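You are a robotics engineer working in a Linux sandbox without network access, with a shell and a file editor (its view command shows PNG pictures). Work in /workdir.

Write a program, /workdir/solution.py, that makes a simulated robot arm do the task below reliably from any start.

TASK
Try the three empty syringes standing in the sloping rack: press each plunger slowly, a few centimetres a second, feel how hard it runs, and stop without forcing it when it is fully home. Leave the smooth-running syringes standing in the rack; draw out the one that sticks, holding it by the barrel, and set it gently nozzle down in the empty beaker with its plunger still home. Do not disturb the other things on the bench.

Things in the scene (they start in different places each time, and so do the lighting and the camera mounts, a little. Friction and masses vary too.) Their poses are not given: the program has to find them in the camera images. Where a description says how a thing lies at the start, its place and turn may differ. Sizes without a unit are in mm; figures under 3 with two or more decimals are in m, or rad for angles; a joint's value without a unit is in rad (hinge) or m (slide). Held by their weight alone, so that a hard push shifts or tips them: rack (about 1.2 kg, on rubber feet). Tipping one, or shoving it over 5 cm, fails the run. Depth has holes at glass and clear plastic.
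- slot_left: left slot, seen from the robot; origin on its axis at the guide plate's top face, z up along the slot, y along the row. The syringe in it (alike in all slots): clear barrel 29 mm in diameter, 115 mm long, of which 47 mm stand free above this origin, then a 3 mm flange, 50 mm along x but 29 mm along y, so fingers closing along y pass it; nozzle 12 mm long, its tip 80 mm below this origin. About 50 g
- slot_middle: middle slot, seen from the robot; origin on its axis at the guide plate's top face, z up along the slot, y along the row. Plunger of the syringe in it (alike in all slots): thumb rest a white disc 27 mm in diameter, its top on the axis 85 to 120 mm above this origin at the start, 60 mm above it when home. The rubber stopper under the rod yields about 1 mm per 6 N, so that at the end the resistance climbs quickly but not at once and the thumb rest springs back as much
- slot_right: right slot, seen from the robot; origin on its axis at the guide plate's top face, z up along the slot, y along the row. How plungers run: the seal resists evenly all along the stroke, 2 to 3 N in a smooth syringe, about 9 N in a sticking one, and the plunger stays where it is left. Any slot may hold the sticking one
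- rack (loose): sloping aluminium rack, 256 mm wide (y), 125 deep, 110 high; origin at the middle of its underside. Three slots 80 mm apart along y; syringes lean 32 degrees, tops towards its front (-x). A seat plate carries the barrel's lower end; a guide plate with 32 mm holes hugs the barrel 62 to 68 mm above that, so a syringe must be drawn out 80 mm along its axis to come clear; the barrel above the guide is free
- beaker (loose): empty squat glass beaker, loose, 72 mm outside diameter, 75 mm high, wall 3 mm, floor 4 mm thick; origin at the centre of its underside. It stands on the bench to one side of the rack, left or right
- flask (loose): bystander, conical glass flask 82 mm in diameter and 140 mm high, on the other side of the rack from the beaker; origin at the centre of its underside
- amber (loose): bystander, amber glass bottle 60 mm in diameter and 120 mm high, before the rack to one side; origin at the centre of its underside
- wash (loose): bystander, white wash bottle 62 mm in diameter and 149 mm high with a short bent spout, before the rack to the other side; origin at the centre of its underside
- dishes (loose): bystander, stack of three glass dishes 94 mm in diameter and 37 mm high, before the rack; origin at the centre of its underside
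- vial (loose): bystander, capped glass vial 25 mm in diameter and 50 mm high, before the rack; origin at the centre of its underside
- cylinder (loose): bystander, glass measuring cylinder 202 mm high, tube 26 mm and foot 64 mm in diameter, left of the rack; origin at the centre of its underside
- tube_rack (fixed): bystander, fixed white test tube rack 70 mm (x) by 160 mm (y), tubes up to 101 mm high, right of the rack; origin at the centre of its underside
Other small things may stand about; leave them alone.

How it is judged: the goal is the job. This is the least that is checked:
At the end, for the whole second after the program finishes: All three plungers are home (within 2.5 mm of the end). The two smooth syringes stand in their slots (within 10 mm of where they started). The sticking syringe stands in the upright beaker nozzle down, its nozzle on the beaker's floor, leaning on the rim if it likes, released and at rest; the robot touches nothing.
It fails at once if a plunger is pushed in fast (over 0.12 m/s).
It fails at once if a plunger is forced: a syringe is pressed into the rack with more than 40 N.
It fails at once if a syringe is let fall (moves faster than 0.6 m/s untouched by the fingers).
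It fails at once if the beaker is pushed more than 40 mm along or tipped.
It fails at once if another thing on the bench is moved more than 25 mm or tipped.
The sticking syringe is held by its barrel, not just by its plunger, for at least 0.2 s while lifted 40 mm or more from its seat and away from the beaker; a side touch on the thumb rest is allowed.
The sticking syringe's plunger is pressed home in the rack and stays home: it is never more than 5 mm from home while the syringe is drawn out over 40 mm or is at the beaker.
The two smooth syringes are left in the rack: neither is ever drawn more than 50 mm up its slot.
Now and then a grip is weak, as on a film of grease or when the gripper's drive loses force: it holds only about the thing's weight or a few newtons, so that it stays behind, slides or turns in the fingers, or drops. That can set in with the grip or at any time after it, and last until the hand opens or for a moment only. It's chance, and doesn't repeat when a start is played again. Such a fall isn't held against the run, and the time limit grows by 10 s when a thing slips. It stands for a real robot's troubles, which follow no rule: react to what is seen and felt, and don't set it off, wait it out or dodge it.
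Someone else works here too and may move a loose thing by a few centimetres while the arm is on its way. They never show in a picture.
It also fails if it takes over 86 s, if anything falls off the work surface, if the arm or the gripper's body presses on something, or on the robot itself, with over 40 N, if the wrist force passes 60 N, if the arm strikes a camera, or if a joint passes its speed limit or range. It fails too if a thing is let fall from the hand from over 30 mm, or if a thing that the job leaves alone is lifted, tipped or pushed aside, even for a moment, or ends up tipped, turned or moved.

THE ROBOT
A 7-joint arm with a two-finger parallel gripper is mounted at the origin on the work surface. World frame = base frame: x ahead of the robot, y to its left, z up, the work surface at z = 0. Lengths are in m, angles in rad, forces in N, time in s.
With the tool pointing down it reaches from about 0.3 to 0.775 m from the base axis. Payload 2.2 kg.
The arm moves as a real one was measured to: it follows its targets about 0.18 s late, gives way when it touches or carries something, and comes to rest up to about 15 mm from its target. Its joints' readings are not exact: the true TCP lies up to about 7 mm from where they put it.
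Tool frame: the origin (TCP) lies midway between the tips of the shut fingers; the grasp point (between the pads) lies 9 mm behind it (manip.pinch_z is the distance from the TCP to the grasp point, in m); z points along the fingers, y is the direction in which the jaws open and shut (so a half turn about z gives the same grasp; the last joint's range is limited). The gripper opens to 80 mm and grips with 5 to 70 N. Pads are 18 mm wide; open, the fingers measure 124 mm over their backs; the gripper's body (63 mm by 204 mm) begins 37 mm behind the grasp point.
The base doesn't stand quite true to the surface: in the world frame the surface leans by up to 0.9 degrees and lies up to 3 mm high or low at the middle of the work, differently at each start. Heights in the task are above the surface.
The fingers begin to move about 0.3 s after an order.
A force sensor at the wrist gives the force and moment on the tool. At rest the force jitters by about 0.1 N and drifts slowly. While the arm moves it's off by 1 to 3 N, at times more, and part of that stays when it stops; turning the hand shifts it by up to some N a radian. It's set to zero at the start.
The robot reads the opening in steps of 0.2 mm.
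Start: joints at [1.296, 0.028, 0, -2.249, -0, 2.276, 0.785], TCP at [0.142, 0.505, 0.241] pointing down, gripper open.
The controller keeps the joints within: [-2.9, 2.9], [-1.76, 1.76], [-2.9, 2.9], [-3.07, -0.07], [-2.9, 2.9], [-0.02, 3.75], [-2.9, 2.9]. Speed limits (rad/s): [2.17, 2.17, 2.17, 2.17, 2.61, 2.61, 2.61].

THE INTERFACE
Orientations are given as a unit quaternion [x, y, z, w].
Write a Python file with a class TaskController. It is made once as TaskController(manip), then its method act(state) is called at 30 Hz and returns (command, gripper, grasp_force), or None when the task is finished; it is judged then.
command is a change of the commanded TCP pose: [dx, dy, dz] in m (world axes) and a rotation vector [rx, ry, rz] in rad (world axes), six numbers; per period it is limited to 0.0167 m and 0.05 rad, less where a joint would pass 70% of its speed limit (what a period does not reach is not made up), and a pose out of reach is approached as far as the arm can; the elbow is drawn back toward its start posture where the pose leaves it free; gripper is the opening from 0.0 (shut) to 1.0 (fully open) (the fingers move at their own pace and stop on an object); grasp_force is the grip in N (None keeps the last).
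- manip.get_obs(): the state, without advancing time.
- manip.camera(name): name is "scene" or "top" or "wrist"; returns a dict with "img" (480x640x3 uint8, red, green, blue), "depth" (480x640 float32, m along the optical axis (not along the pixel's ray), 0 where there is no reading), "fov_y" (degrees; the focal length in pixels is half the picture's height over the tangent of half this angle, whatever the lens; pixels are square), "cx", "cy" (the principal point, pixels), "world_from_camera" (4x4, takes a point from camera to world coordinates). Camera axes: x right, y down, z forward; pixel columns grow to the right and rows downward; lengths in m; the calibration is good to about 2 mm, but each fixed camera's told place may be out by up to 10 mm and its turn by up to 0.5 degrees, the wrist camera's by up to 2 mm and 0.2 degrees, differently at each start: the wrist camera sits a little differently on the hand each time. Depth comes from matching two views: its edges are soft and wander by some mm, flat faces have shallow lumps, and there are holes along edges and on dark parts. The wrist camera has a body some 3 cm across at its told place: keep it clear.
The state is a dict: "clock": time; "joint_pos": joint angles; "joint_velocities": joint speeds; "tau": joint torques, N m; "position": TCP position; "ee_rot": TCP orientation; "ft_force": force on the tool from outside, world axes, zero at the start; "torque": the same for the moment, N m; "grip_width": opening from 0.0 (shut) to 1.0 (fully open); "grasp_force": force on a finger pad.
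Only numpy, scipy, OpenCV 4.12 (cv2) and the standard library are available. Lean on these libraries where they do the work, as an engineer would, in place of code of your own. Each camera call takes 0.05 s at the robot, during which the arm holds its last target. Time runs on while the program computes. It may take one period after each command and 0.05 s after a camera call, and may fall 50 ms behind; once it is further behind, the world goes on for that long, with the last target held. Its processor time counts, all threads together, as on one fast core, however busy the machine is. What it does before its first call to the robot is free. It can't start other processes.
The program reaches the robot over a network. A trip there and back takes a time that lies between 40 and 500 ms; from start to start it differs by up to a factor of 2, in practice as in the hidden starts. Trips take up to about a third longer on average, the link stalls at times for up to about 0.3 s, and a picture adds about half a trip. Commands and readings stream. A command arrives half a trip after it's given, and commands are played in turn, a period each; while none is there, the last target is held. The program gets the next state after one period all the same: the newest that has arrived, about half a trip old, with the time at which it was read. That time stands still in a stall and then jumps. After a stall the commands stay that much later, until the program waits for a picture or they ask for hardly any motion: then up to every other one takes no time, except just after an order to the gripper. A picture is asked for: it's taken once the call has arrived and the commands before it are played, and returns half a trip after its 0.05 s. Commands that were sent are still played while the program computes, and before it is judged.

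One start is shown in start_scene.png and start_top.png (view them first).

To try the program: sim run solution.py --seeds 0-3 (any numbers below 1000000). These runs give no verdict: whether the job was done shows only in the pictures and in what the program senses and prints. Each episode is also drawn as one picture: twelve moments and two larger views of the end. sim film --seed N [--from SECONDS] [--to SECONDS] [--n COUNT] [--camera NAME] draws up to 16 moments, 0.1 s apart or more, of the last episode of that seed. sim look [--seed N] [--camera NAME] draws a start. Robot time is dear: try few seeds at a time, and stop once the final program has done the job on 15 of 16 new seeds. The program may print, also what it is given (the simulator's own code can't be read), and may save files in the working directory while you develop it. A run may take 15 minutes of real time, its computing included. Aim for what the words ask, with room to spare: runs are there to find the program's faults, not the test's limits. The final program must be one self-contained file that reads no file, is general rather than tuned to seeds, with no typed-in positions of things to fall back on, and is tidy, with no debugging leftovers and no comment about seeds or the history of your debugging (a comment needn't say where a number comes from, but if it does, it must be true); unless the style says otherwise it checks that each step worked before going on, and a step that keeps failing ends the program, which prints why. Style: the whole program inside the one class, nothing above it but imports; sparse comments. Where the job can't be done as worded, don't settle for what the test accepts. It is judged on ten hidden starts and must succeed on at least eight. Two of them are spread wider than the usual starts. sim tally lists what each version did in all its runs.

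View /workdir/start_scene.png

View /workdir/start_top.png

```bash
cd /workdir; ls -la; sim --help; sim run --help; sim film --help; sim look --help; nproc; python3 -V
```

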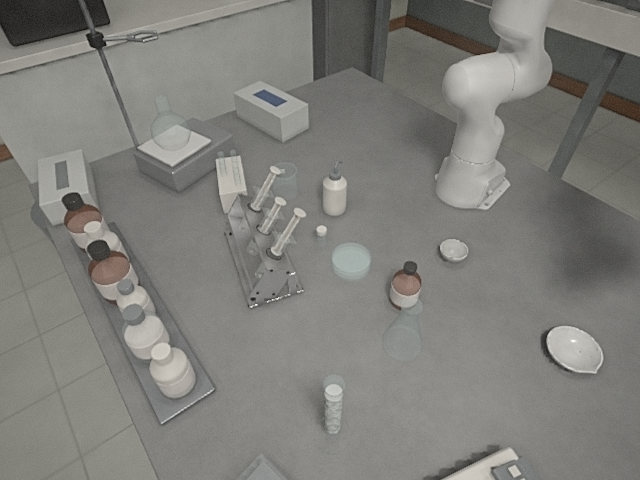

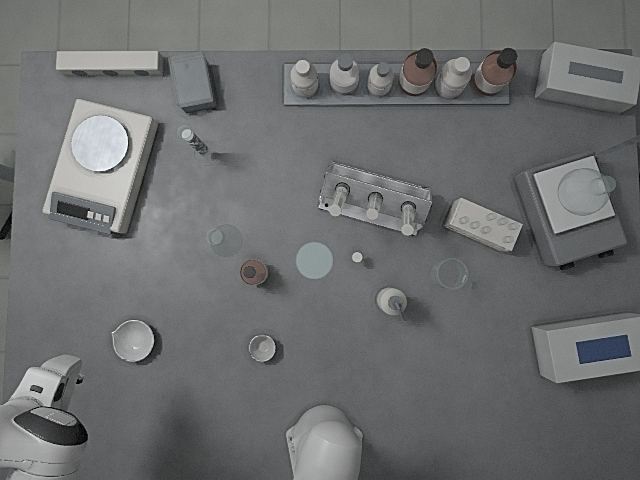

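```text
total 824
drwxr-xr-x  3 agent agent   4096 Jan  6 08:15 .
drwxr-xr-x 23 root  root    4096 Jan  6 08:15 ..
drwxr-xr-x  2 agent agent   4096 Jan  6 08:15 pics
-rw-r--r--  1 agent agent 413051 Jan  1  1970 start_scene.png
-rw-r--r--  1 agent agent 417730 Jan  1  1970 start_top.png
usage: sim [-h] {run,look,film,tally} ...

positional arguments:
  {run,look,film,tally}

options:
  -h, --help            show this help message and exit
usage: sim run [-h] [--seeds SEEDS] [--film] program

positional arguments:
  program

options:
  -h, --help     show this help message and exit
  --seeds SEEDS
  --film
usage: sim film [-h] [--seed SEED] [--from START] [--to STOP] [--n N]
                [--camera CAMERA]

options:
  -h, --help       show this help message and exit
  --seed SEED
  --from START
  --to STOP
  --n N
  --camera CAMERA
usage: sim look [-h] [--seed SEED] [--camera CAMERA]

options:
  -h, --help       show this help message and exit
  --seed SEED
  --camera CAMERA
4
Python 3.13.15
```

```bash
cd /workdir; for s in 1 2 3; do sim look --seed $s; done; sim look --seed 1 --camera wrist; ls pics; sim tally; python3 -c "import matplotlib; print('mpl')"; pip list 2>/dev/null
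```

```text
picture: /workdir/pics/look_1.png
picture: /workdir/pics/look_2.png
picture: /workdir/pics/look_3.png
picture: /workdir/pics/look_4.png
look_1.png
look_2.png
look_3.png
look_4.png
no runs yet
Traceback (most recent call last):
  File "<string>", line 1, in <module>
    import matplotlib; print('mpl')
    ^^^^^^^^^^^^^^^^^
ModuleNotFoundError: No module named 'matplotlib'
```

View /workdir/pics/look_1.png

View /workdir/pics/look_2.png

View /workdir/pics/look_4.png

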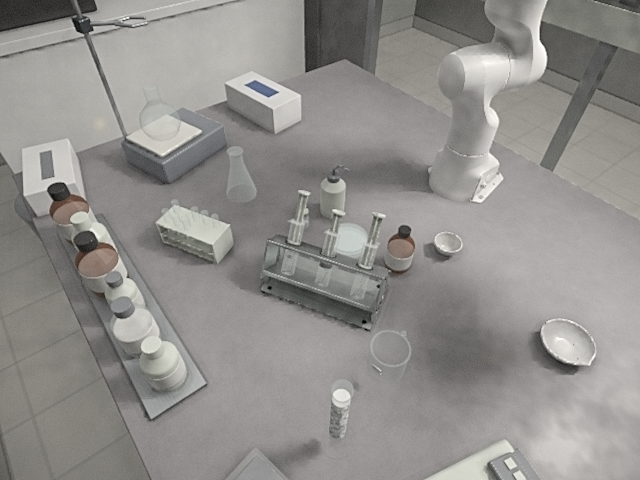

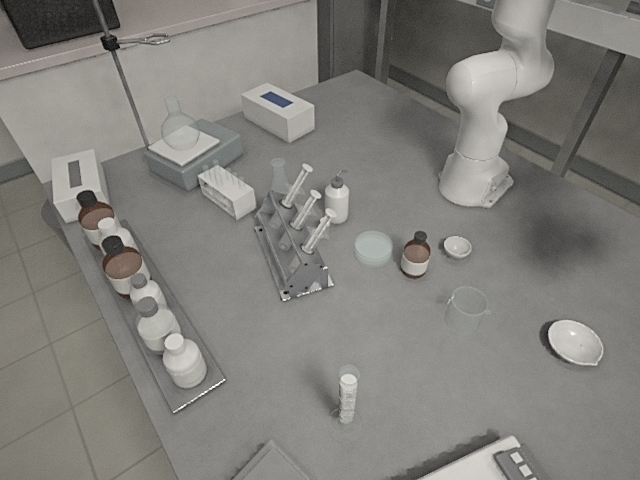

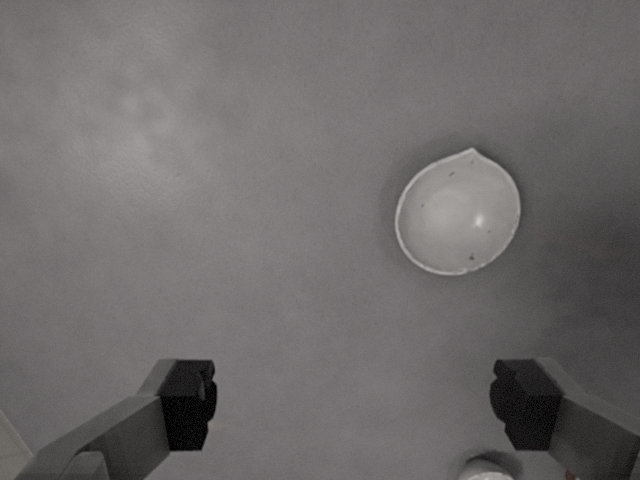

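```bash
cd /workdir; mkdir -p data; cat > probe0.py <<'E'
import numpy as np, pickle, time, os
class TaskController:
    def __init__(s, manip):
        s.m=manip
    def act(s, st):
        d={n:s.m.camera(n) for n in ('top','scene','wrist')}
        d['st']=st
        k=len([f for f in os.listdir('data') if f.startswith('s0_')])
        pickle.dump(d,open('data/s0_%d.pkl'%int(abs(d['top']['world_from_camera'][0,3])*1e6),'wb'))
        print(st, s.m.pinch_z, dir(s.m), s.m.get_obs()['clock'])
        for n in ('top','scene','wrist'):
            print(n,{k:v for k,v in d[n].items() if k not in('img','depth')})
        return None
E
sim run probe0.py --seeds 0-5 | head -150; ls -lt --time-style=full-iso data
```

```text
seed 0: ran (2.01 s)
  peaks (forces smoothed over 0.04 s; joint_speed as a share of its limit): {'wrist_N': 0.04, 'joint_speed': 0.0}
  printed:
    {'clock': 0.0, 'joint_pos': array([ 1.29589520e+00,  2.66456194e-02,  9.99488678e-05, -2.24794134e+00,
           -1.76941655e-07,  2.27616273e+00,  7.85409226e-01]), 'joint_velocities': array([-1.83559482e-03,  6.95931661e-06, -1.41371566e-03,  2.55947154e-04,
            7.23582732e-04,  2.79917400e-03,  1.85708908e-04]), 'tau': array([ -0.09352245, -29.07814921,  -0.03480474,  20.60997429,
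             0.47263416,   2.19855785,   0.22069532]), 'position': array([0.14256497, 0.50566867, 0.24203521]), 'ee_rot': array([ 7.97297461e-01,  6.03586066e-01,  6.27411062e-04, -4.76572689e-04]), 'ft_force': array([0., 0., 0.]), 'torque': array([-0.00156379, -0.00101152, -0.00235219]), 'grasp_force': 0.0, 'grip_width': 1.0002484472049689} 0.0088 ['MotionError', '__class__', '__delattr__', '__dict__', '__dir__', '__doc__', '__eq__', '__format__', '__ge__', '__getattribute__', '__getstate__', '__gt__', '__hash__', '__init__', '__init_subclass__', '__le__', '__lt__', '__module__', '__ne__', '__new__', '__reduce__', '__reduce_ex__', '__repr__', '__setattr__', '__sizeof__', '__str__', '__subclasshook__', '__weakref__', 'camera', 'get_obs', 'pinch_z'] 0.65
    top {'fov_y': 51.60989803225207, 'cx': 324.3645167467215, 'cy': 230.57327791762455, 'world_from_camera': array([[-0.01018576, -0.99453505,  0.10390517,  0.39397361],
           [-0.99992622,  0.01081812,  0.00552421, -0.02214116],
           [-0.00661808, -0.10384124, -0.99457187,  1.22352839],
           [ 0.        ,  0.        ,  0.        ,  1.        ]])}
    scene {'fov_y': 59.50774977950667, 'cx': 315.78129533350005, 'cy': 247.87479448203885, 'world_from_camera': array([[-0.81159093,  0.43048449, -0.39497248,  0.87010091],
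           [ 0.5840056 ,  0.616365  , -0.52823446,  0.50344531],
           [ 0.01605047, -0.65937644, -0.7516416 ,  0.79744265],
           [ 0.        ,  0.        ,  0.        ,  1.        ]])}
    wrist {'fov_y': 64.30496028926106, 'cx': 319.65118825299896, 'cy': 245.94081033363767, 'world_from_camera': array([[ 9.62491053e-01, -2.55782927e-01, -9.04768833e-02,
             1.52693021e-01],
           [-2.71313391e-01, -9.07240369e-01, -3.21409329e-01,
             5.78635476e-01],
           [ 1.26738150e-04,  3.33901194e-01, -9.42608072e-01,
             3.33203294e-01],
           [ 0.00000000e+00,  0.00000000e+00,  0.00000000e+00,
             1.00000000e+00]])}
seed 1: ran (1.82 s)
  peaks (forces smoothed over 0.04 s; joint_speed as a share of its limit): {'wrist_N': 0.05, 'joint_speed': 0.0}
  printed:
    {'clock': 0.0, 'joint_pos': array([ 1.29590106e+00,  2.66588840e-02,  1.01062719e-04, -2.24794413e+00,
            1.58514627e-06,  2.27617891e+00,  7.85397693e-01]), 'joint_velocities': array([-0.00158675, -0.00031128,  0.0020772 ,  0.00180308,  0.00118487,
            0.00107498,  0.00080933]), 'tau': array([ -0.37546595, -28.78569906,  -0.30063879,  20.76128941,
             0.49998604,   2.22900919,   0.22022336]), 'position': array([0.14256158, 0.50567089, 0.24202846]), 'ee_rot': array([ 7.97292218e-01,  6.03592991e-01,  6.27048609e-04, -4.77157400e-04]), 'ft_force': array([0., 0., 0.]), 'torque': array([ 0.00232116, -0.00531071,  0.00157123]), 'grasp_force': 0.0, 'grip_width': 1.0002484472049689} 0.0088 ['MotionError', '__class__', '__delattr__', '__dict__', '__dir__', '__doc__', '__eq__', '__format__', '__ge__', '__getattribute__', '__getstate__', '__gt__', '__hash__', '__init__', '__init_subclass__', '__le__', '__lt__', '__module__', '__ne__', '__new__', '__reduce__', '__reduce_ex__', '__repr__', '__setattr__', '__sizeof__', '__str__', '__subclasshook__', '__weakref__', 'camera', 'get_obs', 'pinch_z'] 0.4833
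    top {'fov_y': 51.60989803225207, 'cx': 324.3645167467215, 'cy': 230.57327791762455, 'world_from_camera': array([[-1.99959484e-02, -9.94629965e-01,  1.01545035e-01,
             3.86604523e-01],
           [-9.99789675e-01,  2.03552879e-02,  2.50368217e-03,
             1.17612706e-03],
           [-4.55721573e-03, -1.01473614e-01, -9.94827793e-01,
             1.24023018e+00],
           [ 0.00000000e+00,  0.00000000e+00,  0.00000000e+00,
             1.00000000e+00]])}
    scene {'fov_y': 59.50774977950667, 'cx': 315.78129533350005, 'cy': 247.87479448203885, 'world_from_camera': array([[-0.79296823,  0.44243171, -0.41887417,  0.88366738],
           [ 0.6090688 ,  0.59300736, -0.52666637,  0.49045158],
           [ 0.01538157, -0.67275289, -0.73970734,  0.74318411],
           [ 0.        ,  0.        ,  0.        ,  1.        ]])}
    wrist {'fov_y': 64.30496028926106, 'cx': 319.65118825299896, 'cy': 245.94081033363767, 'world_from_camera': array([[ 9.62493658e-01, -2.55773850e-01, -9.04748393e-02,
             1.52685613e-01],
           [-2.71304152e-01, -9.07241561e-01, -3.21413764e-01,
             5.78638561e-01],
           [ 1.26701214e-04,  3.33904909e-01, -9.42606756e-01,
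             3.33198434e-01],
           [ 0.00000000e+00,  0.00000000e+00,  0.00000000e+00,
             1.00000000e+00]])}
seed 2: ran (1.97 s)
  peaks (forces smoothed over 0.04 s; joint_speed as a share of its limit): {'wrist_N': 0.06, 'joint_speed': 0.0}
  printed:
    {'clock': 0.0, 'joint_pos': array([ 1.29590896e+00,  2.66491570e-02,  8.53889516e-05, -2.24794247e+00,
           -4.99805128e-06,  2.27618214e+00,  7.85401406e-01]), 'joint_velocities': array([ 1.21195893e-03,  1.56732930e-03,  1.24688283e-03, -1.03353742e-03,
            9.97723164e-04,  1.54547156e-05,  2.52582840e-04]), 'tau': array([-2.40030712e-02, -2.91371390e+01,  1.09675143e-02,  2.05804909e+01,
            4.76888003e-01,  2.19499157e+00,  1.96611058e-01]), 'position': array([0.14256686, 0.50567175, 0.24203458]), 'ee_rot': array([ 7.97294393e-01,  6.03590108e-01,  6.34517090e-04, -4.79401513e-04]), 'ft_force': array([0., 0., 0.]), 'torque': array([ 0.00058458,  0.00304978, -0.00166102]), 'grasp_force': 0.0, 'grip_width': 1.0002484472049689} 0.0088 ['MotionError', '__class__', '__delattr__', '__dict__', '__dir__', '__doc__', '__eq__', '__format__', '__ge__', '__getattribute__', '__getstate__', '__gt__', '__hash__', '__init__', '__init_subclass__', '__le__', '__lt__', '__module__', '__ne__', '__new__', '__reduce__', '__reduce_ex__', '__repr__', '__setattr__', '__sizeof__', '__str__', '__subclasshook__', '__weakref__', 'camera', 'get_obs', 'pinch_z'] 0.6167
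    top {'fov_y': 51.60989803225207, 'cx': 324.3645167467215, 'cy': 230.57327791762455, 'world_from_camera': array([[ 0.01384612, -0.99342598,  0.1136359 ,  0.38284617],
           [-0.99979173, -0.01545886, -0.0133233 ,  0.00220931],
           [ 0.0149924 , -0.11342775, -0.99343312,  1.24781749],
           [ 0.        ,  0.        ,  0.        ,  1.        ]])}
    scene {'fov_y': 59.50774977950667, 'cx': 315.78129533350005, 'cy': 247.87479448203885, 'world_from_camera': array([[-0.80426628,  0.44690276, -0.39170611,  0.88586485],
           [ 0.59416288,  0.59225567, -0.54424599,  0.51139638],
           [-0.01123487, -0.67045593, -0.74186429,  0.77822046],
           [ 0.        ,  0.        ,  0.        ,  1.        ]])}
    wrist {'fov_y': 64.30496028926106, 'cx': 319.65118825299896, 'cy': 245.94081033363767, 'world_from_camera': array([[ 9.62488381e-01, -2.55792051e-01, -9.04795198e-02,
             1.52692935e-01],
           [-2.71322872e-01, -9.07237921e-01, -3.21408235e-01,
             5.78636597e-01],
           [ 1.27220191e-04,  3.33900855e-01, -9.42608192e-01,
             3.33198899e-01],
           [ 0.00000000e+00,  0.00000000e+00,  0.00000000e+00,
             1.00000000e+00]])}
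seed 3: ran (1.92 s)
  peaks (forces smoothed over 0.04 s; joint_speed as a share of its limit): {'wrist_N': 0.07, 'joint_speed': 0.0}
  printed:
    {'clock': 0.0, 'joint_pos': array([ 1.29588726e+00,  2.66485171e-02,  2.53486096e-05, -2.24794413e+00,
            9.60434822e-06,  2.27617504e+00,  7.85403415e-01]), 'joint_velocities': array([ 3.16417854e-04,  1.55333174e-03,  2.34554335e-04, -6.87694152e-04,
            1.58582068e-04, -1.56437039e-03, -3.20929841e-05]), 'tau': array([  0.3994023 , -29.0697495 ,   0.41497656,  20.5857177 ,
             0.47321414,   2.21143858,   0.2235689 ]), 'position': array([0.14260619, 0.5056584 , 0.24203356]), 'ee_rot': array([ 7.97322517e-01,  6.03552962e-01,  6.28420551e-04, -4.80720152e-04]), 'ft_force': array([0., 0., 0.]), 'torque': array([-0.00154483, -0.0021476 , -0.00328405]), 'grasp_force': 0.0, 'grip_width': 1.0002484472049689} 0.0088 ['MotionError', '__class__', '__delattr__', '__dict__', '__dir__', '__doc__', '__eq__', '__format__', '__ge__', '__getattribute__', '__getstate__', '__gt__', '__hash__', '__init__', '__init_subclass__', '__le__', '__lt__', '__module__', '__ne__', '__new__', '__reduce__', '__reduce_ex__', '__repr__', '__setattr__', '__sizeof__', '__str__', '__subclasshook__', '__weakref__', 'camera', 'get_obs', 'pinch_z'] 0.5667
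    top {'fov_y': 51.60989803225207, 'cx': 324.3645167467215, 'cy': 230.57327791762455, 'world_from_camera': array([[ 0.02362972, -0.99530541,  0.09385505,  0.38014444],
           [-0.99967098, -0.02258713,  0.0121555 , -0.00673267],
           [-0.00997852, -0.0941114 , -0.99551166,  1.2446116 ],
           [ 0.        ,  0.        ,  0.        ,  1.        ]])}
    scene {'fov_y': 59.50774977950667, 'cx': 315.78129533350005, 'cy': 247.87479448203885, 'world_from_camera': array([[-0.80338458,  0.45450436, -0.38470638,  0.87687849],
           [ 0.59522996,  0.59499525, -0.54007587,  0.50157524],
           [-0.01656837, -0.66287739, -0.74854462,  0.77945764],
           [ 0.        ,  0.        ,  0.        ,  1.        ]])}
    wrist {'fov_y': 64.30496028926106, 'cx': 319.65118825299896, 'cy': 245.94081033363767, 'world_from_camera': array([[ 9.62469407e-01, -2.55855879e-01, -9.05008802e-02,
             1.52737547e-01],
           [-2.71390168e-01, -9.07219780e-01, -3.21402625e-01,
             5.78624320e-01],
           [ 1.28562314e-04,  3.33901243e-01, -9.42608054e-01,
             3.33202300e-01],
           [ 0.00000000e+00,  0.00000000e+00,  0.00000000e+00,
             1.00000000e+00]])}
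seed 4: ran (1.81 s)
  peaks (forces smoothed over 0.04 s; joint_speed as a share of its limit): {'wrist_N': 0.04, 'joint_speed': 0.0}
  printed:
    {'clock': 0.0, 'joint_pos': array([ 1.29590225e+00,  2.66592594e-02,  1.03250796e-04, -2.24793486e+00,
            2.81216413e-06,  2.27617544e+00,  7.85390536e-01]), 'joint_velocities': array([-0.00053291, -0.00019781, -0.00088064,  0.00021839,  0.00069735,
           -0.00063916, -0.00017632]), 'tau': array([ -0.25507913, -28.80799546,  -0.2176165 ,  20.74764215,
             0.47484575,   2.25245694,   0.19112684]), 'position': array([0.14256054, 0.50567425, 0.24203198]), 'ee_rot': array([ 7.97289277e-01,  6.03596872e-01,  6.28907864e-04, -4.79185949e-04]), 'ft_force': array([0., 0., 0.]), 'torque': array([ 0.00609986, -0.00438117,  0.00655055]), 'grasp_force': 0.0, 'grip_width': 1.0002484472049689} 0.0088 ['MotionError', '__class__', '__delattr__', '__dict__', '__dir__', '__doc__', '__eq__', '__format__', '__ge__', '__getattribute__', '__getstate__', '__gt__', '__hash__', '__init__', '__init_subclass__', '__le__', '__lt__', '__module__', '__ne__', '__new__', '__reduce__', '__reduce_ex__', '__repr__', '__setattr__', '__sizeof__', '__str__', '__subclasshook__', '__weakref__', 'camera', 'get_obs', 'pinch_z'] 0.4667
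    top {'fov_y': 51.60989803225207, 'cx': 324.3645167467215, 'cy': 230.57327791762455, 'world_from_camera': array([[ 0.00921562, -0.99413356,  0.10776609,  0.38403394],
           [-0.99987912, -0.00781159,  0.01344337, -0.01023782],
           [-0.01252268, -0.10787695, -0.99408538,  1.24456758],
           [ 0.        ,  0.        ,  0.        ,  1.        ]])}
    scene {'fov_y': 59.50774977950667, 'cx': 315.78129533350005, 'cy': 247.87479448203885, 'world_from_camera': array([[-0.78672776,  0.44485709, -0.42797384,  0.89242913],
           [ 0.61729699,  0.56915843, -0.54314188,  0.53085402],
           [ 0.00196439, -0.69149176, -0.72238168,  0.77520433],
           [ 0.        ,  0.        ,  0.        ,  1.        ]])}
    wrist {'fov_y': 64.30496028926106, 'cx': 319.65118825299896, 'cy': 245.94081033363767, 'world_from_camera': array([[ 9.62493642e-01, -2.55773797e-01, -9.04751537e-02,
             1.52685955e-01],
           [-2.71304207e-01, -9.07241316e-01, -3.21414409e-01,
             5.78637563e-01],
           [ 1.26586110e-04,  3.33905615e-01, -9.42606506e-01,
             3.33198093e-01],
           [ 0.00000000e+00,  0.00000000e+00,  0.00000000e+00,
             1.00000000e+00]])}
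seed 5: ran (1.91 s)
  peaks (forces smoothed over 0.04 s; joint_speed as a share of its limit): {'wrist_N': 0.05, 'joint_speed': 0.0}
  printed:
    {'clock': 0.0, 'joint_pos': array([ 1.29590347e+00,  2.66424647e-02,  9.67461151e-05, -2.24795204e+00,
            3.92239080e-06,  2.27616588e+00,  7.85388954e-01]), 'joint_velocities': array([-0.00089234, -0.00190018,  0.00065318, -0.00042154,  0.00110862,
           -0.00217038, -0.00132905]), 'tau': array([ -0.10896774, -29.19507168,  -0.06551815,  20.53264844,
             0.46260004,   2.18674443,   0.22996661]), 'position': array([0.14256107, 0.50566629, 0.2420325 ]), 'ee_rot': array([ 7.97290614e-01,  6.03595112e-01,  6.24746385e-04, -4.76452816e-04]), 'ft_force': array([0., 0., 0.]), 'torque': array([-0.00051551,  0.00137985,  0.00221192]), 'grasp_force': 0.0, 'grip_width': 1.0002484472049689} 0.0088 ['MotionError', '__class__', '__delattr__', '__dict__', '__dir__', '__doc__', '__eq__', '__format__', '__ge__', '__getattribute__', '__getstate__', '__gt__', '__hash__', '__init__', '__init_subclass__', '__le__', '__lt__', '__module__', '__ne__', '__new__', '__reduce__', '__reduce_ex__', '__repr__', '__setattr__', '__sizeof__', '__str__', '__subclasshook__', '__weakref__', 'camera', 'get_obs', 'pinch_z'] 0.55
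    top {'fov_y': 51.60989803225207, 'cx': 324.3645167467215, 'cy': 230.57327791762455, 'world_from_camera': array([[-0.01885031, -0.99480473,  0.10004108,  0.38357344],
           [-0.99981267,  0.01831596, -0.00625721, -0.00514545],
           [ 0.00439236, -0.10014029, -0.99496363,  1.22855631],
           [ 0.        ,  0.        ,  0.        ,  1.        ]])}
    scene {'fov_y': 59.50774977950667, 'cx': 315.78129533350005, 'cy': 247.87479448203885, 'world_from_camera': array([[-0.83046453,  0.40160773, -0.38605685,  0.87834356],
           [ 0.55652695,  0.62875335, -0.54309021,  0.49038829],
           [ 0.02462531, -0.6658682 , -0.74566288,  0.78026952],
           [ 0.        ,  0.        ,  0.        ,  1.        ]])}
    wrist {'fov_y': 64.30496028926106, 'cx': 319.65118825299896, 'cy': 245.94081033363767, 'world_from_camera': array([[ 9.62492216e-01, -2.55779069e-01, -9.04754203e-02,
             1.52685929e-01],
           [-2.71309266e-01, -9.07241713e-01, -3.21409016e-01,
             5.78638610e-01],
           [ 1.26623534e-04,  3.33900496e-01, -9.42608319e-01,
             3.33200548e-01],
           [ 0.00000000e+00,  0.00000000e+00,  0.00000000e+00,
             1.00000000e+00]])}
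6 run
total 37824
-rw-r--r-- 1 agent agent 6452975 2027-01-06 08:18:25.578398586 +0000 s0_383573.pkl
-rw-r--r-- 1 agent agent 6452975 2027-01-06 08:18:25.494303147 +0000 s0_384033.pkl
-rw-r--r-- 1 agent agent 6452975 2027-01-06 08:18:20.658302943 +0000 s0_393973.pkl
-rw-r--r-- 1 agent agent 6452975 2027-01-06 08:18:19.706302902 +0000 s0_386604.pkl
-rw-r--r-- 1 agent agent 6452975 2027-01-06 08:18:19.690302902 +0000 s0_382846.pkl
-rw-r--r-- 1 agent agent 6452975 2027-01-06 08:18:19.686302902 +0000 s0_380144.pkl
```

```bash
cd /workdir; cd data; i=0; for k in 393973 386604 382846 380144 384033 383573; do mv s0_$k.pkl start$i.pkl; i=$((i+1)); done; cd ..
cat > viz.py <<'E'
import numpy as np, cv2, pickle
def cloud(c):
    f=240/np.tan(np.radians(c['fov_y'])/2)
    v,u=np.mgrid[:480,:640]; z=c['depth']
    P=np.stack([(u-c['cx'])/f*z,(v-c['cy'])/f*z,z],-1)
    T=c['world_from_camera']
    return P@T[:3,:3].T+T[:3,3]
def hmap(c,lo=-.02,hi=.22):
    P=cloud(c); h=np.clip((P[...,2]-lo)/(hi-lo),0,1)
    im=cv2.applyColorMap((h*255).astype(np.uint8),cv2.COLORMAP_TURBO); im[c['depth']==0]=0
    return im
def bgr(c): return c['img'][...,::-1].copy()
E
python3 -c "
from viz import *
rows=[]
for i in range(6):
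    d=pickle.load(open(f'data/start{i}.pkl','rb'))
    c=d['top']; rows.append(np.hstack([bgr(c)[100:380,100:560],hmap(c)[100:380,100:560]]))
cv2.imwrite('a.png',cv2.resize(np.vstack(rows[:3]),None,fx=1.7,fy=1.7))
cv2.imwrite('b.png',cv2.resize(np.vstack(rows[3:]),None,fx=1.7,fy=1.7))
rows=[]
for i in range(3):
    d=pickle.load(open(f'data/start{i}.pkl','rb'))
    c=d['scene']; rows.append(np.hstack([bgr(c),hmap(c)]))
cv2.imwrite('c.png',np.vstack(rows))
"
```

View /workdir/a.png

View /workdir/b.png

View /workdir/c.png

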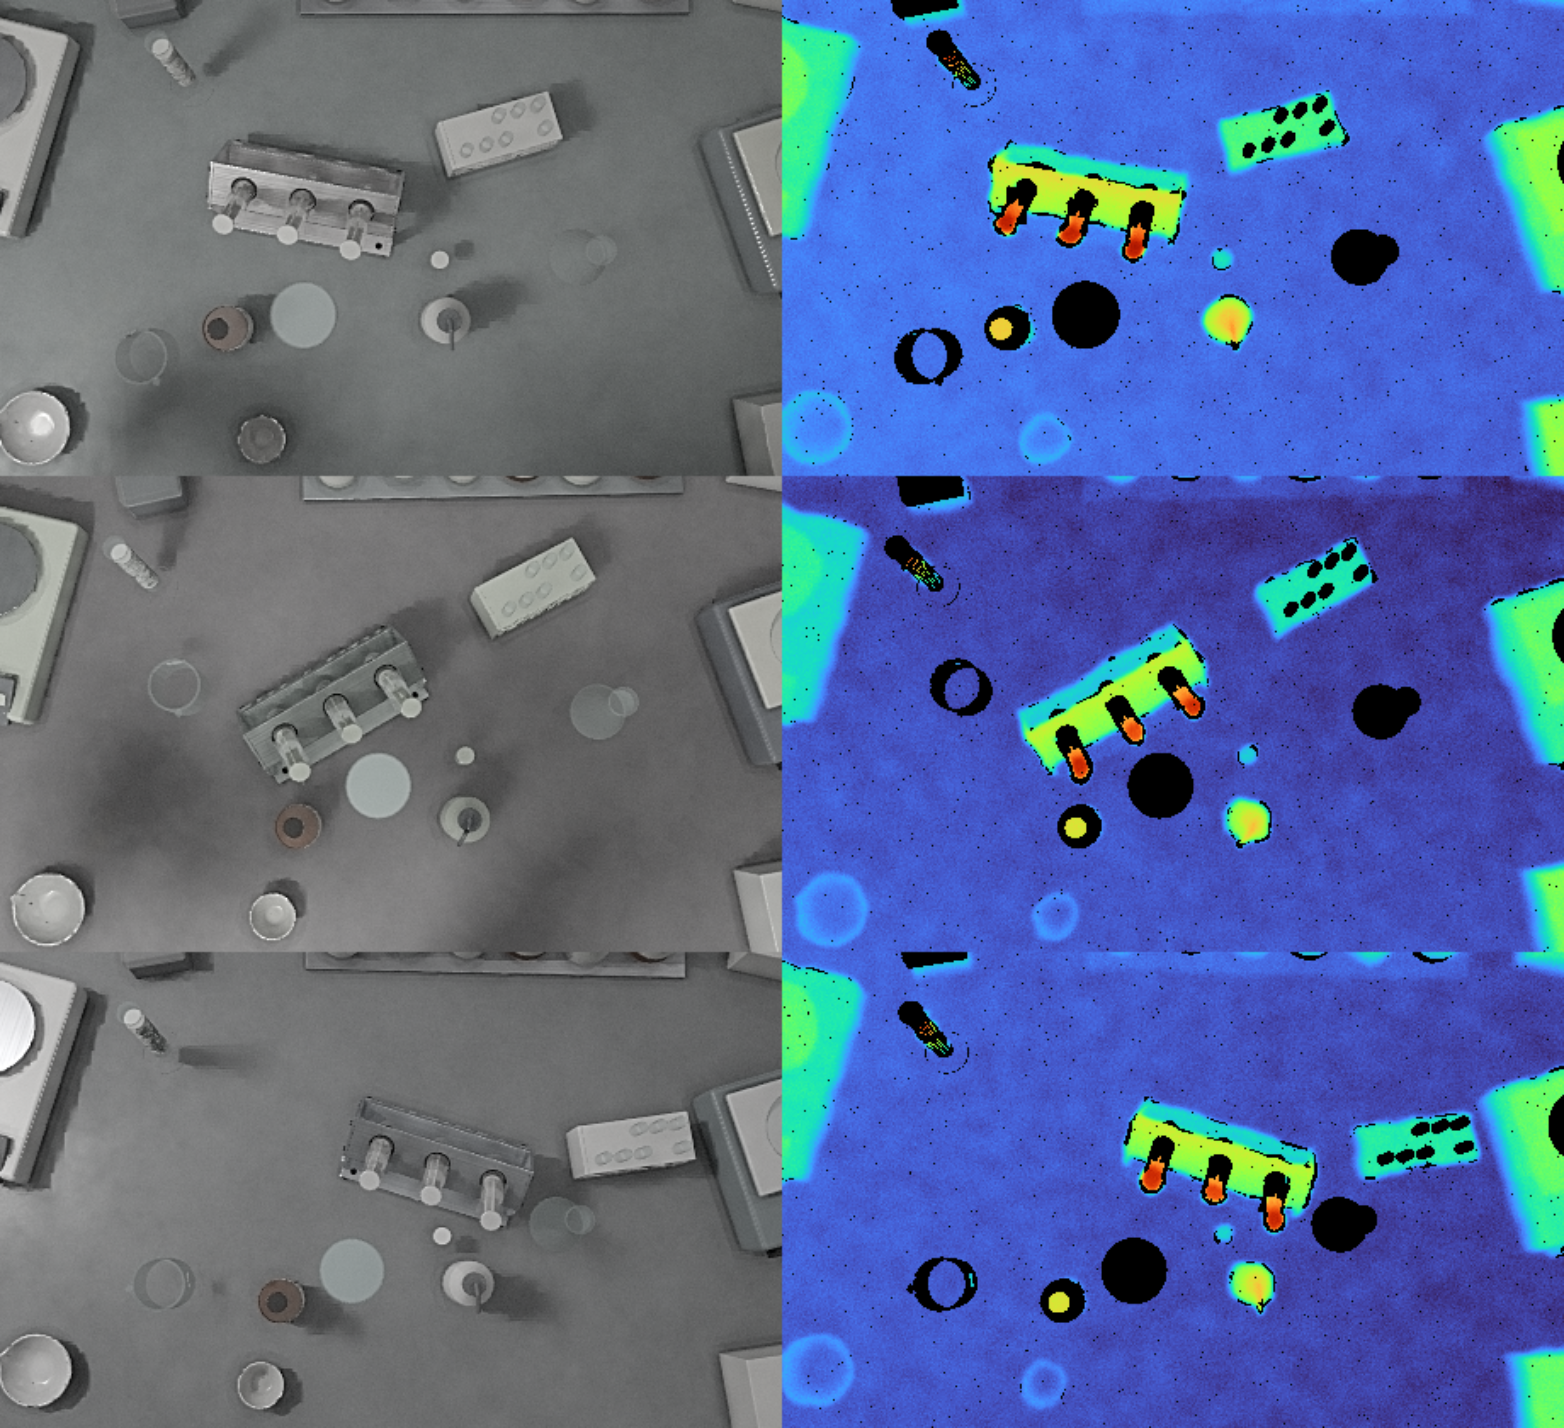

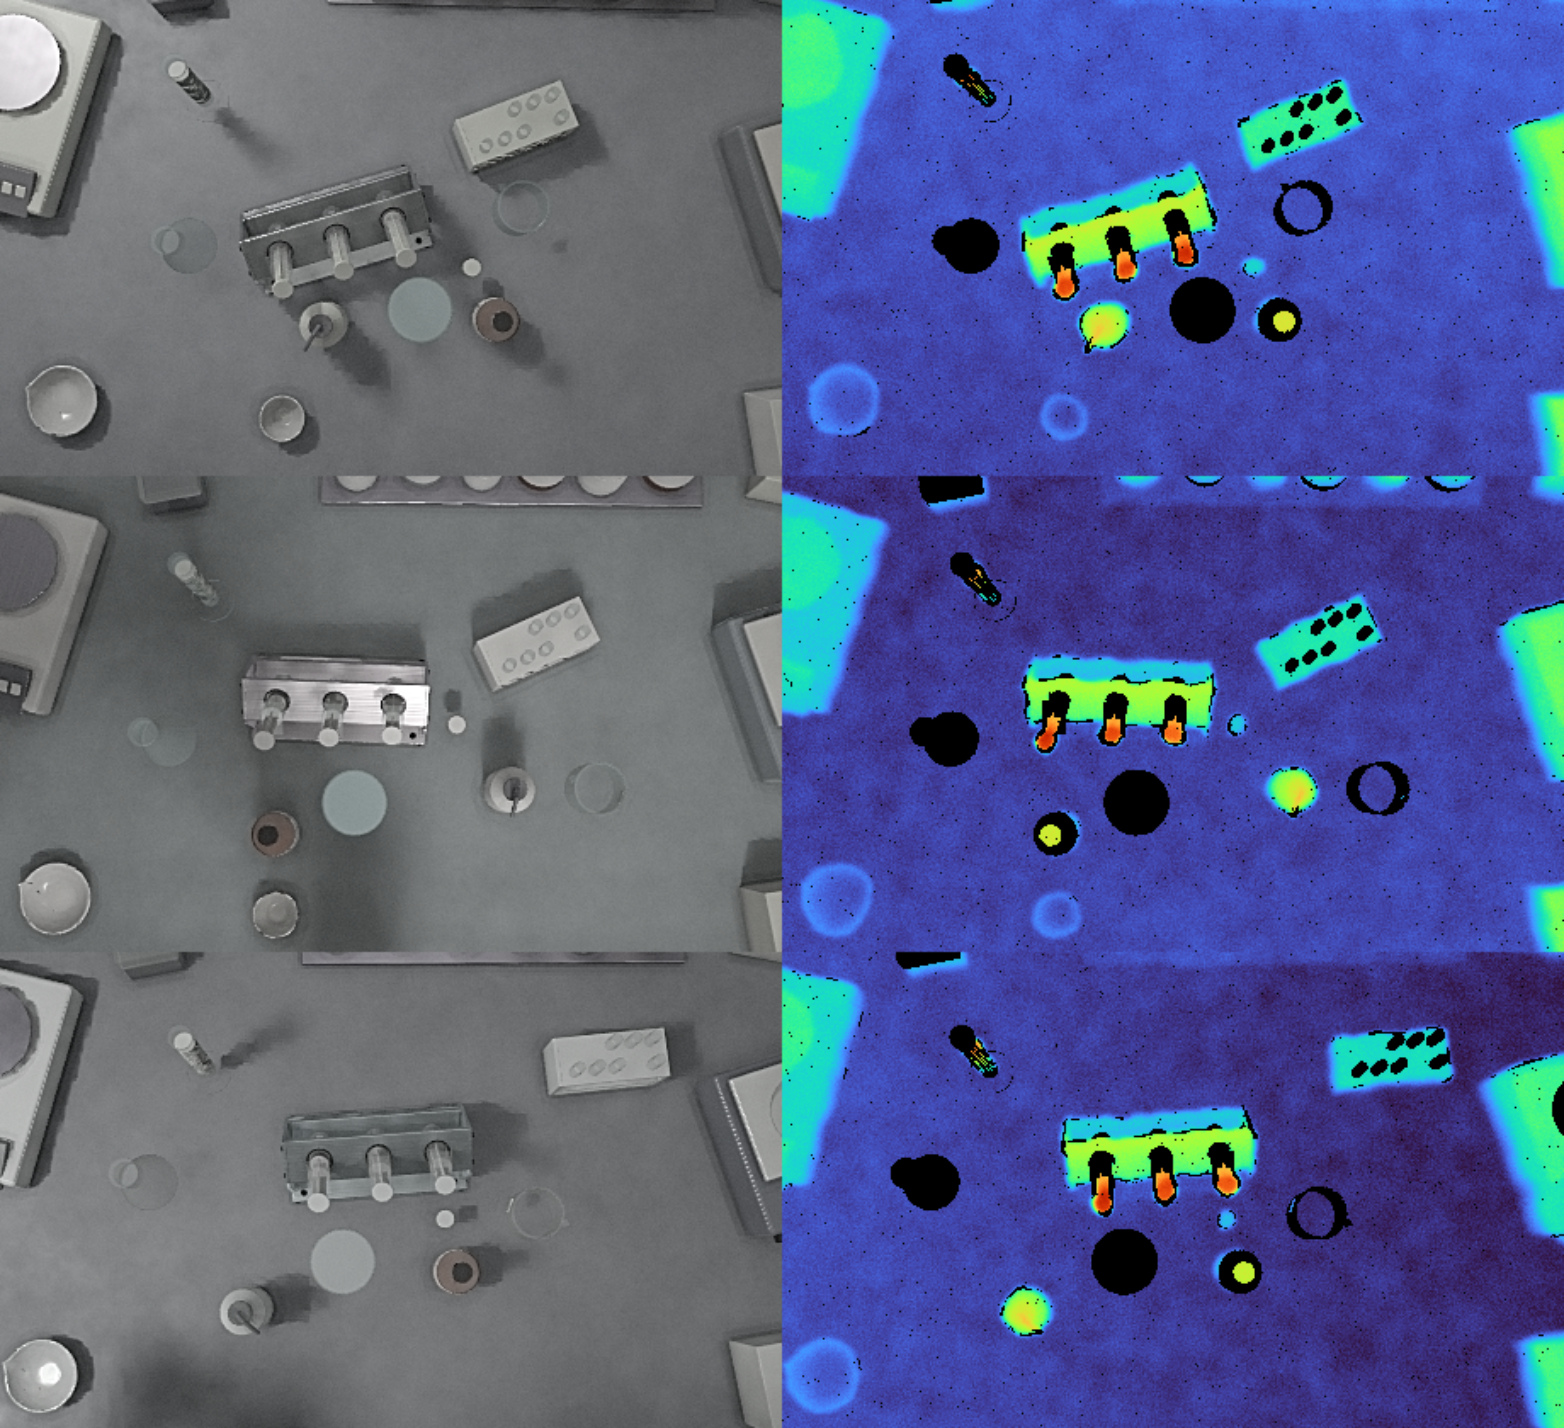

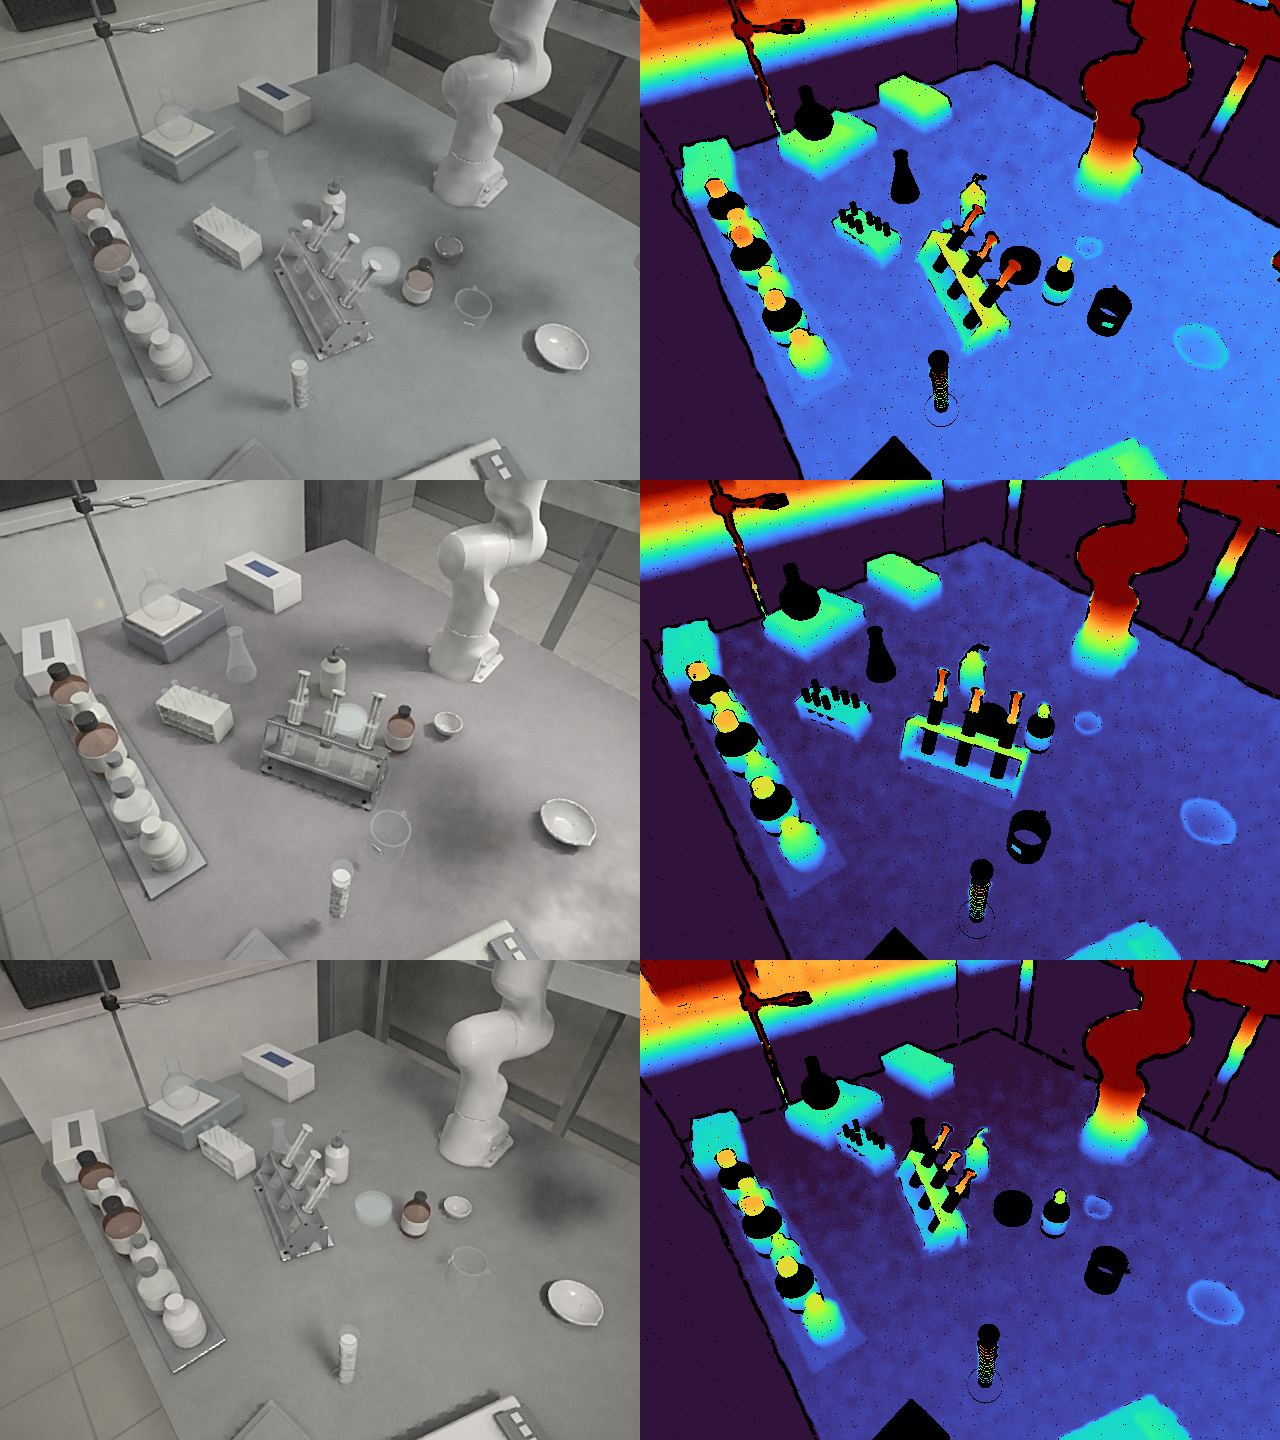

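```bash
cd /workdir; cat > t1.py <<'E'
from viz import *
def plane(P,ok):
    m=ok&(P[...,0]>.2)&(P[...,0]<.75)&(abs(P[...,1])<.45)&(abs(P[...,2])<.04)
    Q=P[m][::17]; k=np.abs(Q[:,2]-np.median(Q[:,2]))<.015
    A=np.c_[Q[:,:2],np.ones(len(Q))]
    for t in (.008,.005,.004):
        c=np.linalg.lstsq(A[k],Q[k,2],rcond=None)[0]; k=abs(A@c-Q[:,2])<t
    return c,(A@c-Q[:,2])[k].std()
out=[]
for i in range(6):
    d=pickle.load(open(f'data/start{i}.pkl','rb'))
    c=d['top'];P=cloud(c);ok=c['depth']>0
    pl,s=plane(P,ok);print(pl,s,plane(cloud(d['scene']),d['scene']['depth']>0))
    H=P[...,2]-P[...,0]*pl[0]-P[...,1]*pl[1]-pl[2]
    m=(ok&(H>.068)&(H<.125)&(P[...,0]>.3)&(P[...,0]<.72)&(abs(P[...,1])<.3)).astype(np.uint8)
    n,l,st,_=cv2.connectedComponentsWithStats(m);k=1+st[1:,4].argmax()
    Q=np.c_[P[l==k][:,:2],H[l==k]];r=cv2.minAreaRect(Q[:,:2].astype(np.float32));print(r)
    u,s,vt=np.linalg.svd(Q[:,:2]-Q[:,:2].mean(0),full_matrices=False);ey=vt[0]*np.sign(vt[0,1]);ex=np.array([ey[1],-ey[0]])
    X=(P[ok][:,:2]-r[0])@ex;Y=(P[ok][:,:2]-r[0])@ey;Z=H[ok];s=(abs(X)<.12)&(abs(Y)<.115)
    im=np.zeros((500,500,3),np.uint8)
    for g in range(0,500,20): im[g]=40;im[:,(g+10)%500]=40
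    im[np.clip(480-(Z[s]*2000).astype(int),0,499),(250+X[s]*2000).astype(int)]=255
    out.append(im)
cv2.imwrite('a.png',np.vstack([np.hstack(out[:3]),np.hstack(out[3:])]))
E
python3 t1.py
```

View /workdir/a.png

```text
[-0.00246155  0.01049629  0.01234991] 0.001991424742542283 (array([-0.00721998,  0.01392408,  0.013984  ]), np.float64(0.0016401251784577764))
((0.5515580773353577, 0.09168967604637146), (0.2602595090866089, 0.07375164330005646), 79.150390625)
[-0.01428517  0.00734383  0.00567145] 0.0020417299639509112 (array([-0.01072494,  0.00289932, -0.00407311]), np.float64(0.0016569402181138713))
((0.5038099884986877, 0.07215520739555359), (0.07214680314064026, 0.2634629011154175), 29.566638946533203)
[ 0.00541692  0.01242172 -0.00110655] 0.0020163107283355914 (array([ 0.0030473 ,  0.01833526, -0.01244821]), np.float64(0.0017155738980718547))
((0.5402017831802368, -0.09099502861499786), (0.2623279094696045, 0.08271631598472595), 74.41576385498047)
[ 0.01370707 -0.00146851 -0.0056279 ] 0.0020082529174015678 (array([ 0.01657189,  0.00020971, -0.01057452]), np.float64(0.001688565517601145))
((0.4802926480770111, 0.07272358983755112), (0.0731014832854271, 0.2595108151435852), 18.49188232421875)
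[-0.01069919 -0.00148087 -0.0001698 ] 0.0020115767450098344 (array([-0.01315392, -0.00252332,  0.01563973]), np.float64(0.001667109534382722))
((0.5105709433555603, 0.07000075280666351), (0.2582506239414215, 0.07475209981203079), 87.55244445800781)
[-0.00092743  0.01345361 -0.00633888] 0.001986803848638076 (array([-0.00494718,  0.00897596,  0.00587523]), np.float64(0.0016658738799202291))
((0.5327388048171997, -0.007853448390960693), (0.07259578257799149, 0.2617366909980774), 2.2535383701324463)
```

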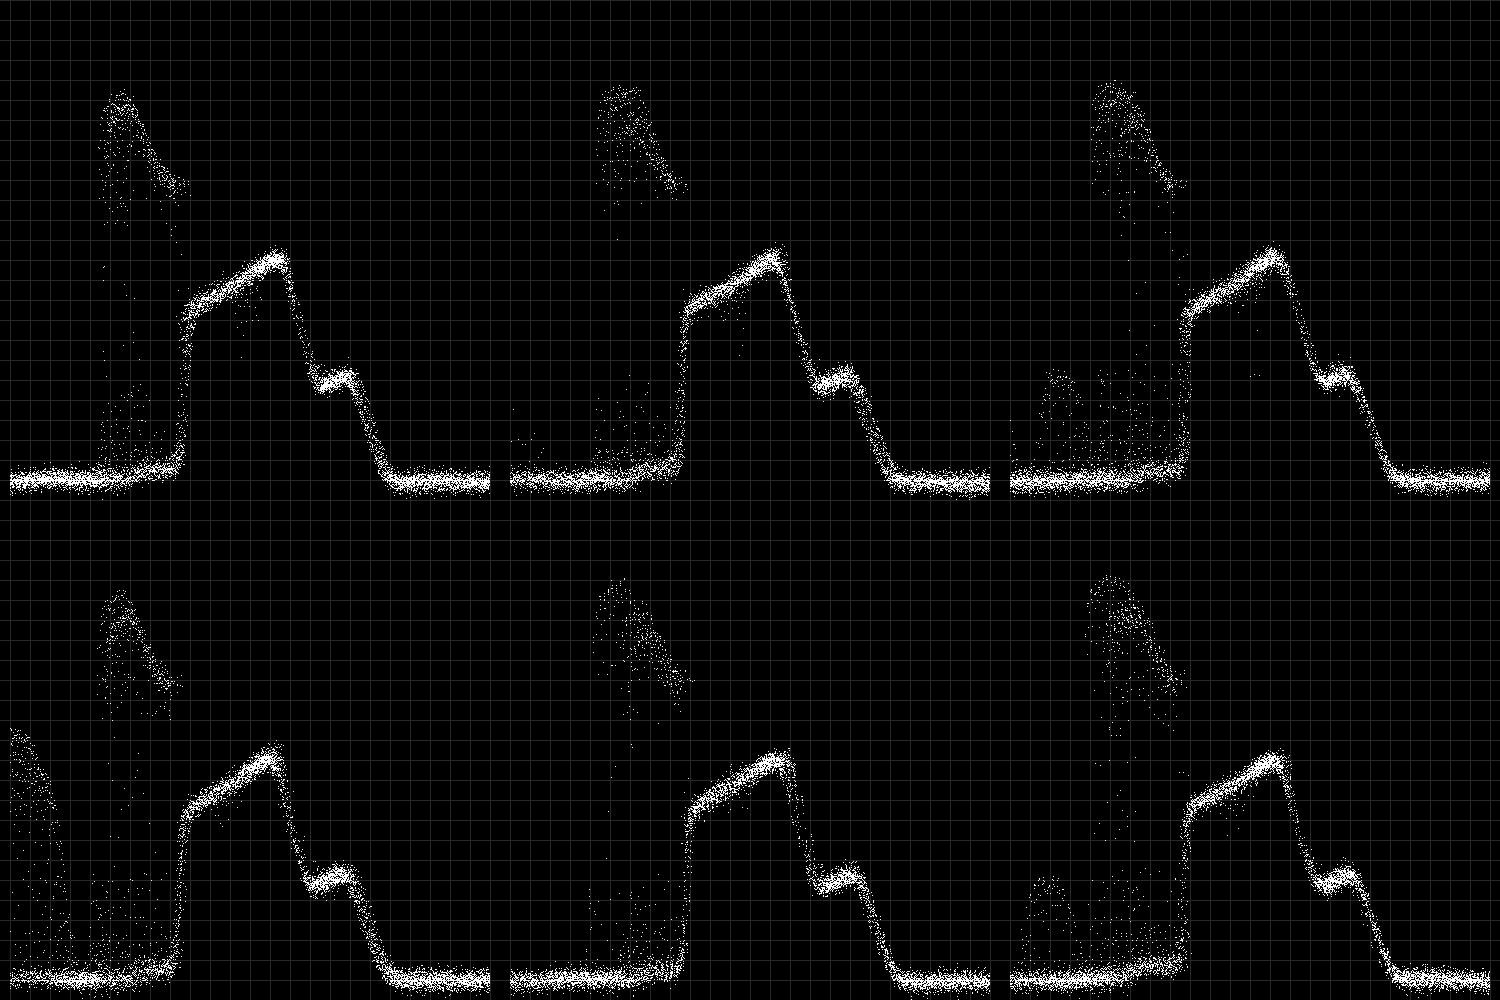

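```bash
cd /workdir; cat > probe1.py <<'E'
import numpy as np, pickle, cv2
from scipy.spatial.transform import Rotation as Rot
def cloud(c):
    f=240/np.tan(np.radians(c['fov_y'])/2)
    v,u=np.mgrid[:480,:640]; z=c['depth']
    P=np.stack([(u-c['cx'])/f*z,(v-c['cy'])/f*z,z],-1)
    T=c['world_from_camera']
    return P@T[:3,:3].T+T[:3,3]
def plane(P,ok):
    m=ok&(P[...,0]>.2)&(P[...,0]<.75)&(abs(P[...,1])<.45)&(abs(P[...,2])<.04)
    Q=P[m][::17]; k=np.abs(Q[:,2]-np.median(Q[:,2]))<.015
    A=np.c_[Q[:,:2],np.ones(len(Q))]
    for t in (.008,.005,.004):
        c=np.linalg.lstsq(A[k],Q[k,2],rcond=None)[0]; k=abs(A@c-Q[:,2])<t
    return c
class TaskController:
    def __init__(s, manip):
        s.m=manip; s.g=s.run(); s.log=[]; s.pics=[]; s.grip=1.
    def act(s, st):
        s.st=st
        d=next(s.g,None)
        if d is None:
            pickle.dump((s.log,s.pics),open('data/p1_%d.pkl'%int(s.pics[0][1]['world_from_camera'][0,3]*1e6),'wb')); return None
        s.log.append((st,s.p.copy(),s.R.as_quat(),s.grip))
        return d,s.grip,30.
    def pic(s,n='wrist'):
        c=s.m.camera(n); s.pics.append((n,c,s.m.get_obs(),len(s.log))); return c
    def move(s,p,R,T,lin=False):
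        p0,R0=s.p.copy(),s.R; w=(R*R0.inv()).as_rotvec(); n=int(T*30)
        for i in range(1,n+1):
            u=i/n; u=u if lin else u*u*(3-2*u)
            q=p0+(p-p0)*u; Q=Rot.from_rotvec(w*u)*R0
            d=np.r_[q-s.p,(Q*s.R.inv()).as_rotvec()]; s.p,s.R=q,Q
            yield d
    def wait(s,T):
        for i in range(int(T*30)): yield np.zeros(6)
    def run(s):
        s.p=s.st['position'].copy(); s.R=Rot.from_quat(s.st['ee_rot'])
        c=s.pic('top');P=cloud(c);ok=c['depth']>0;pl=plane(P,ok)
        H=P[...,2]-P[...,0]*pl[0]-P[...,1]*pl[1]-pl[2]
        m=(ok&(H>.068)&(H<.125)&(P[...,0]>.3)&(P[...,0]<.72)&(abs(P[...,1])<.3)).astype(np.uint8)
        n,l,st,_=cv2.connectedComponentsWithStats(m);k=1+st[1:,4].argmax()
        Q=P[l==k];r=cv2.minAreaRect(Q[:,:2].astype(np.float32))
        u,_,vt=np.linalg.svd(Q[:,:2]-Q[:,:2].mean(0),full_matrices=False);ey=vt[0]*np.sign(vt[0,1])
        yaw=np.arctan2(-ey[0],ey[1]); S=Rot.from_euler('ZY',[yaw,-np.radians(32)]); ex,ey,ez=S.as_matrix().T
        o=np.r_[r[0],.097]-.007*np.array([np.cos(yaw),np.sin(yaw),0])
        R=S*Rot.from_euler('x',np.pi); s.grip=0.
        yield from s.move(s.p+[0,0,.06],s.R,.6)
        yield from s.move(o+ez*.2,R,2.6)
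        yield from s.wait(1.5); s.pic()
        yield from s.move(o+ez*.15,R,.8)
        yield from s.wait(1.); s.pic()
        yield from s.move(o+ez*.15+ey*.08,R,1.)
        yield from s.wait(1.); s.pic()
        yield from s.move(o+ez*.15,R,1.)
        yield from s.wait(1.); s.pic()
        f0=s.st['ft_force']
        for i in range(200):
            yield from s.move(s.p-ez*.025/30,R,1.01/30)
            if (s.st['ft_force']-f0)@ez>20 or (s.st['position']-o)@ez<.045: break
        yield from s.wait(.7); s.pic()
        yield from s.move(o+ez*.15,R,1.2)
        s.grip=.65
        yield from s.wait(1.); s.pic()
E
sim run probe1.py --seeds 1-2; ls data
```

```text
seed 1: ran (19.93 s)
  peaks (forces smoothed over 0.04 s; joint_speed as a share of its limit): {'wrist_N': 23.89, 'joint_speed': 0.69}
seed 2: ran (21.42 s)
  peaks (forces smoothed over 0.04 s; joint_speed as a share of its limit): {'wrist_N': 25.16, 'joint_speed': 0.7}
seed 1 drawn, picture: /workdir/pics/film_8_1.png
seed 2 drawn, picture: /workdir/pics/film_8_2.png
2 run
p1_382846.pkl
p1_386604.pkl
start0.pkl
start1.pkl
start2.pkl
start3.pkl
start4.pkl
start5.pkl
```

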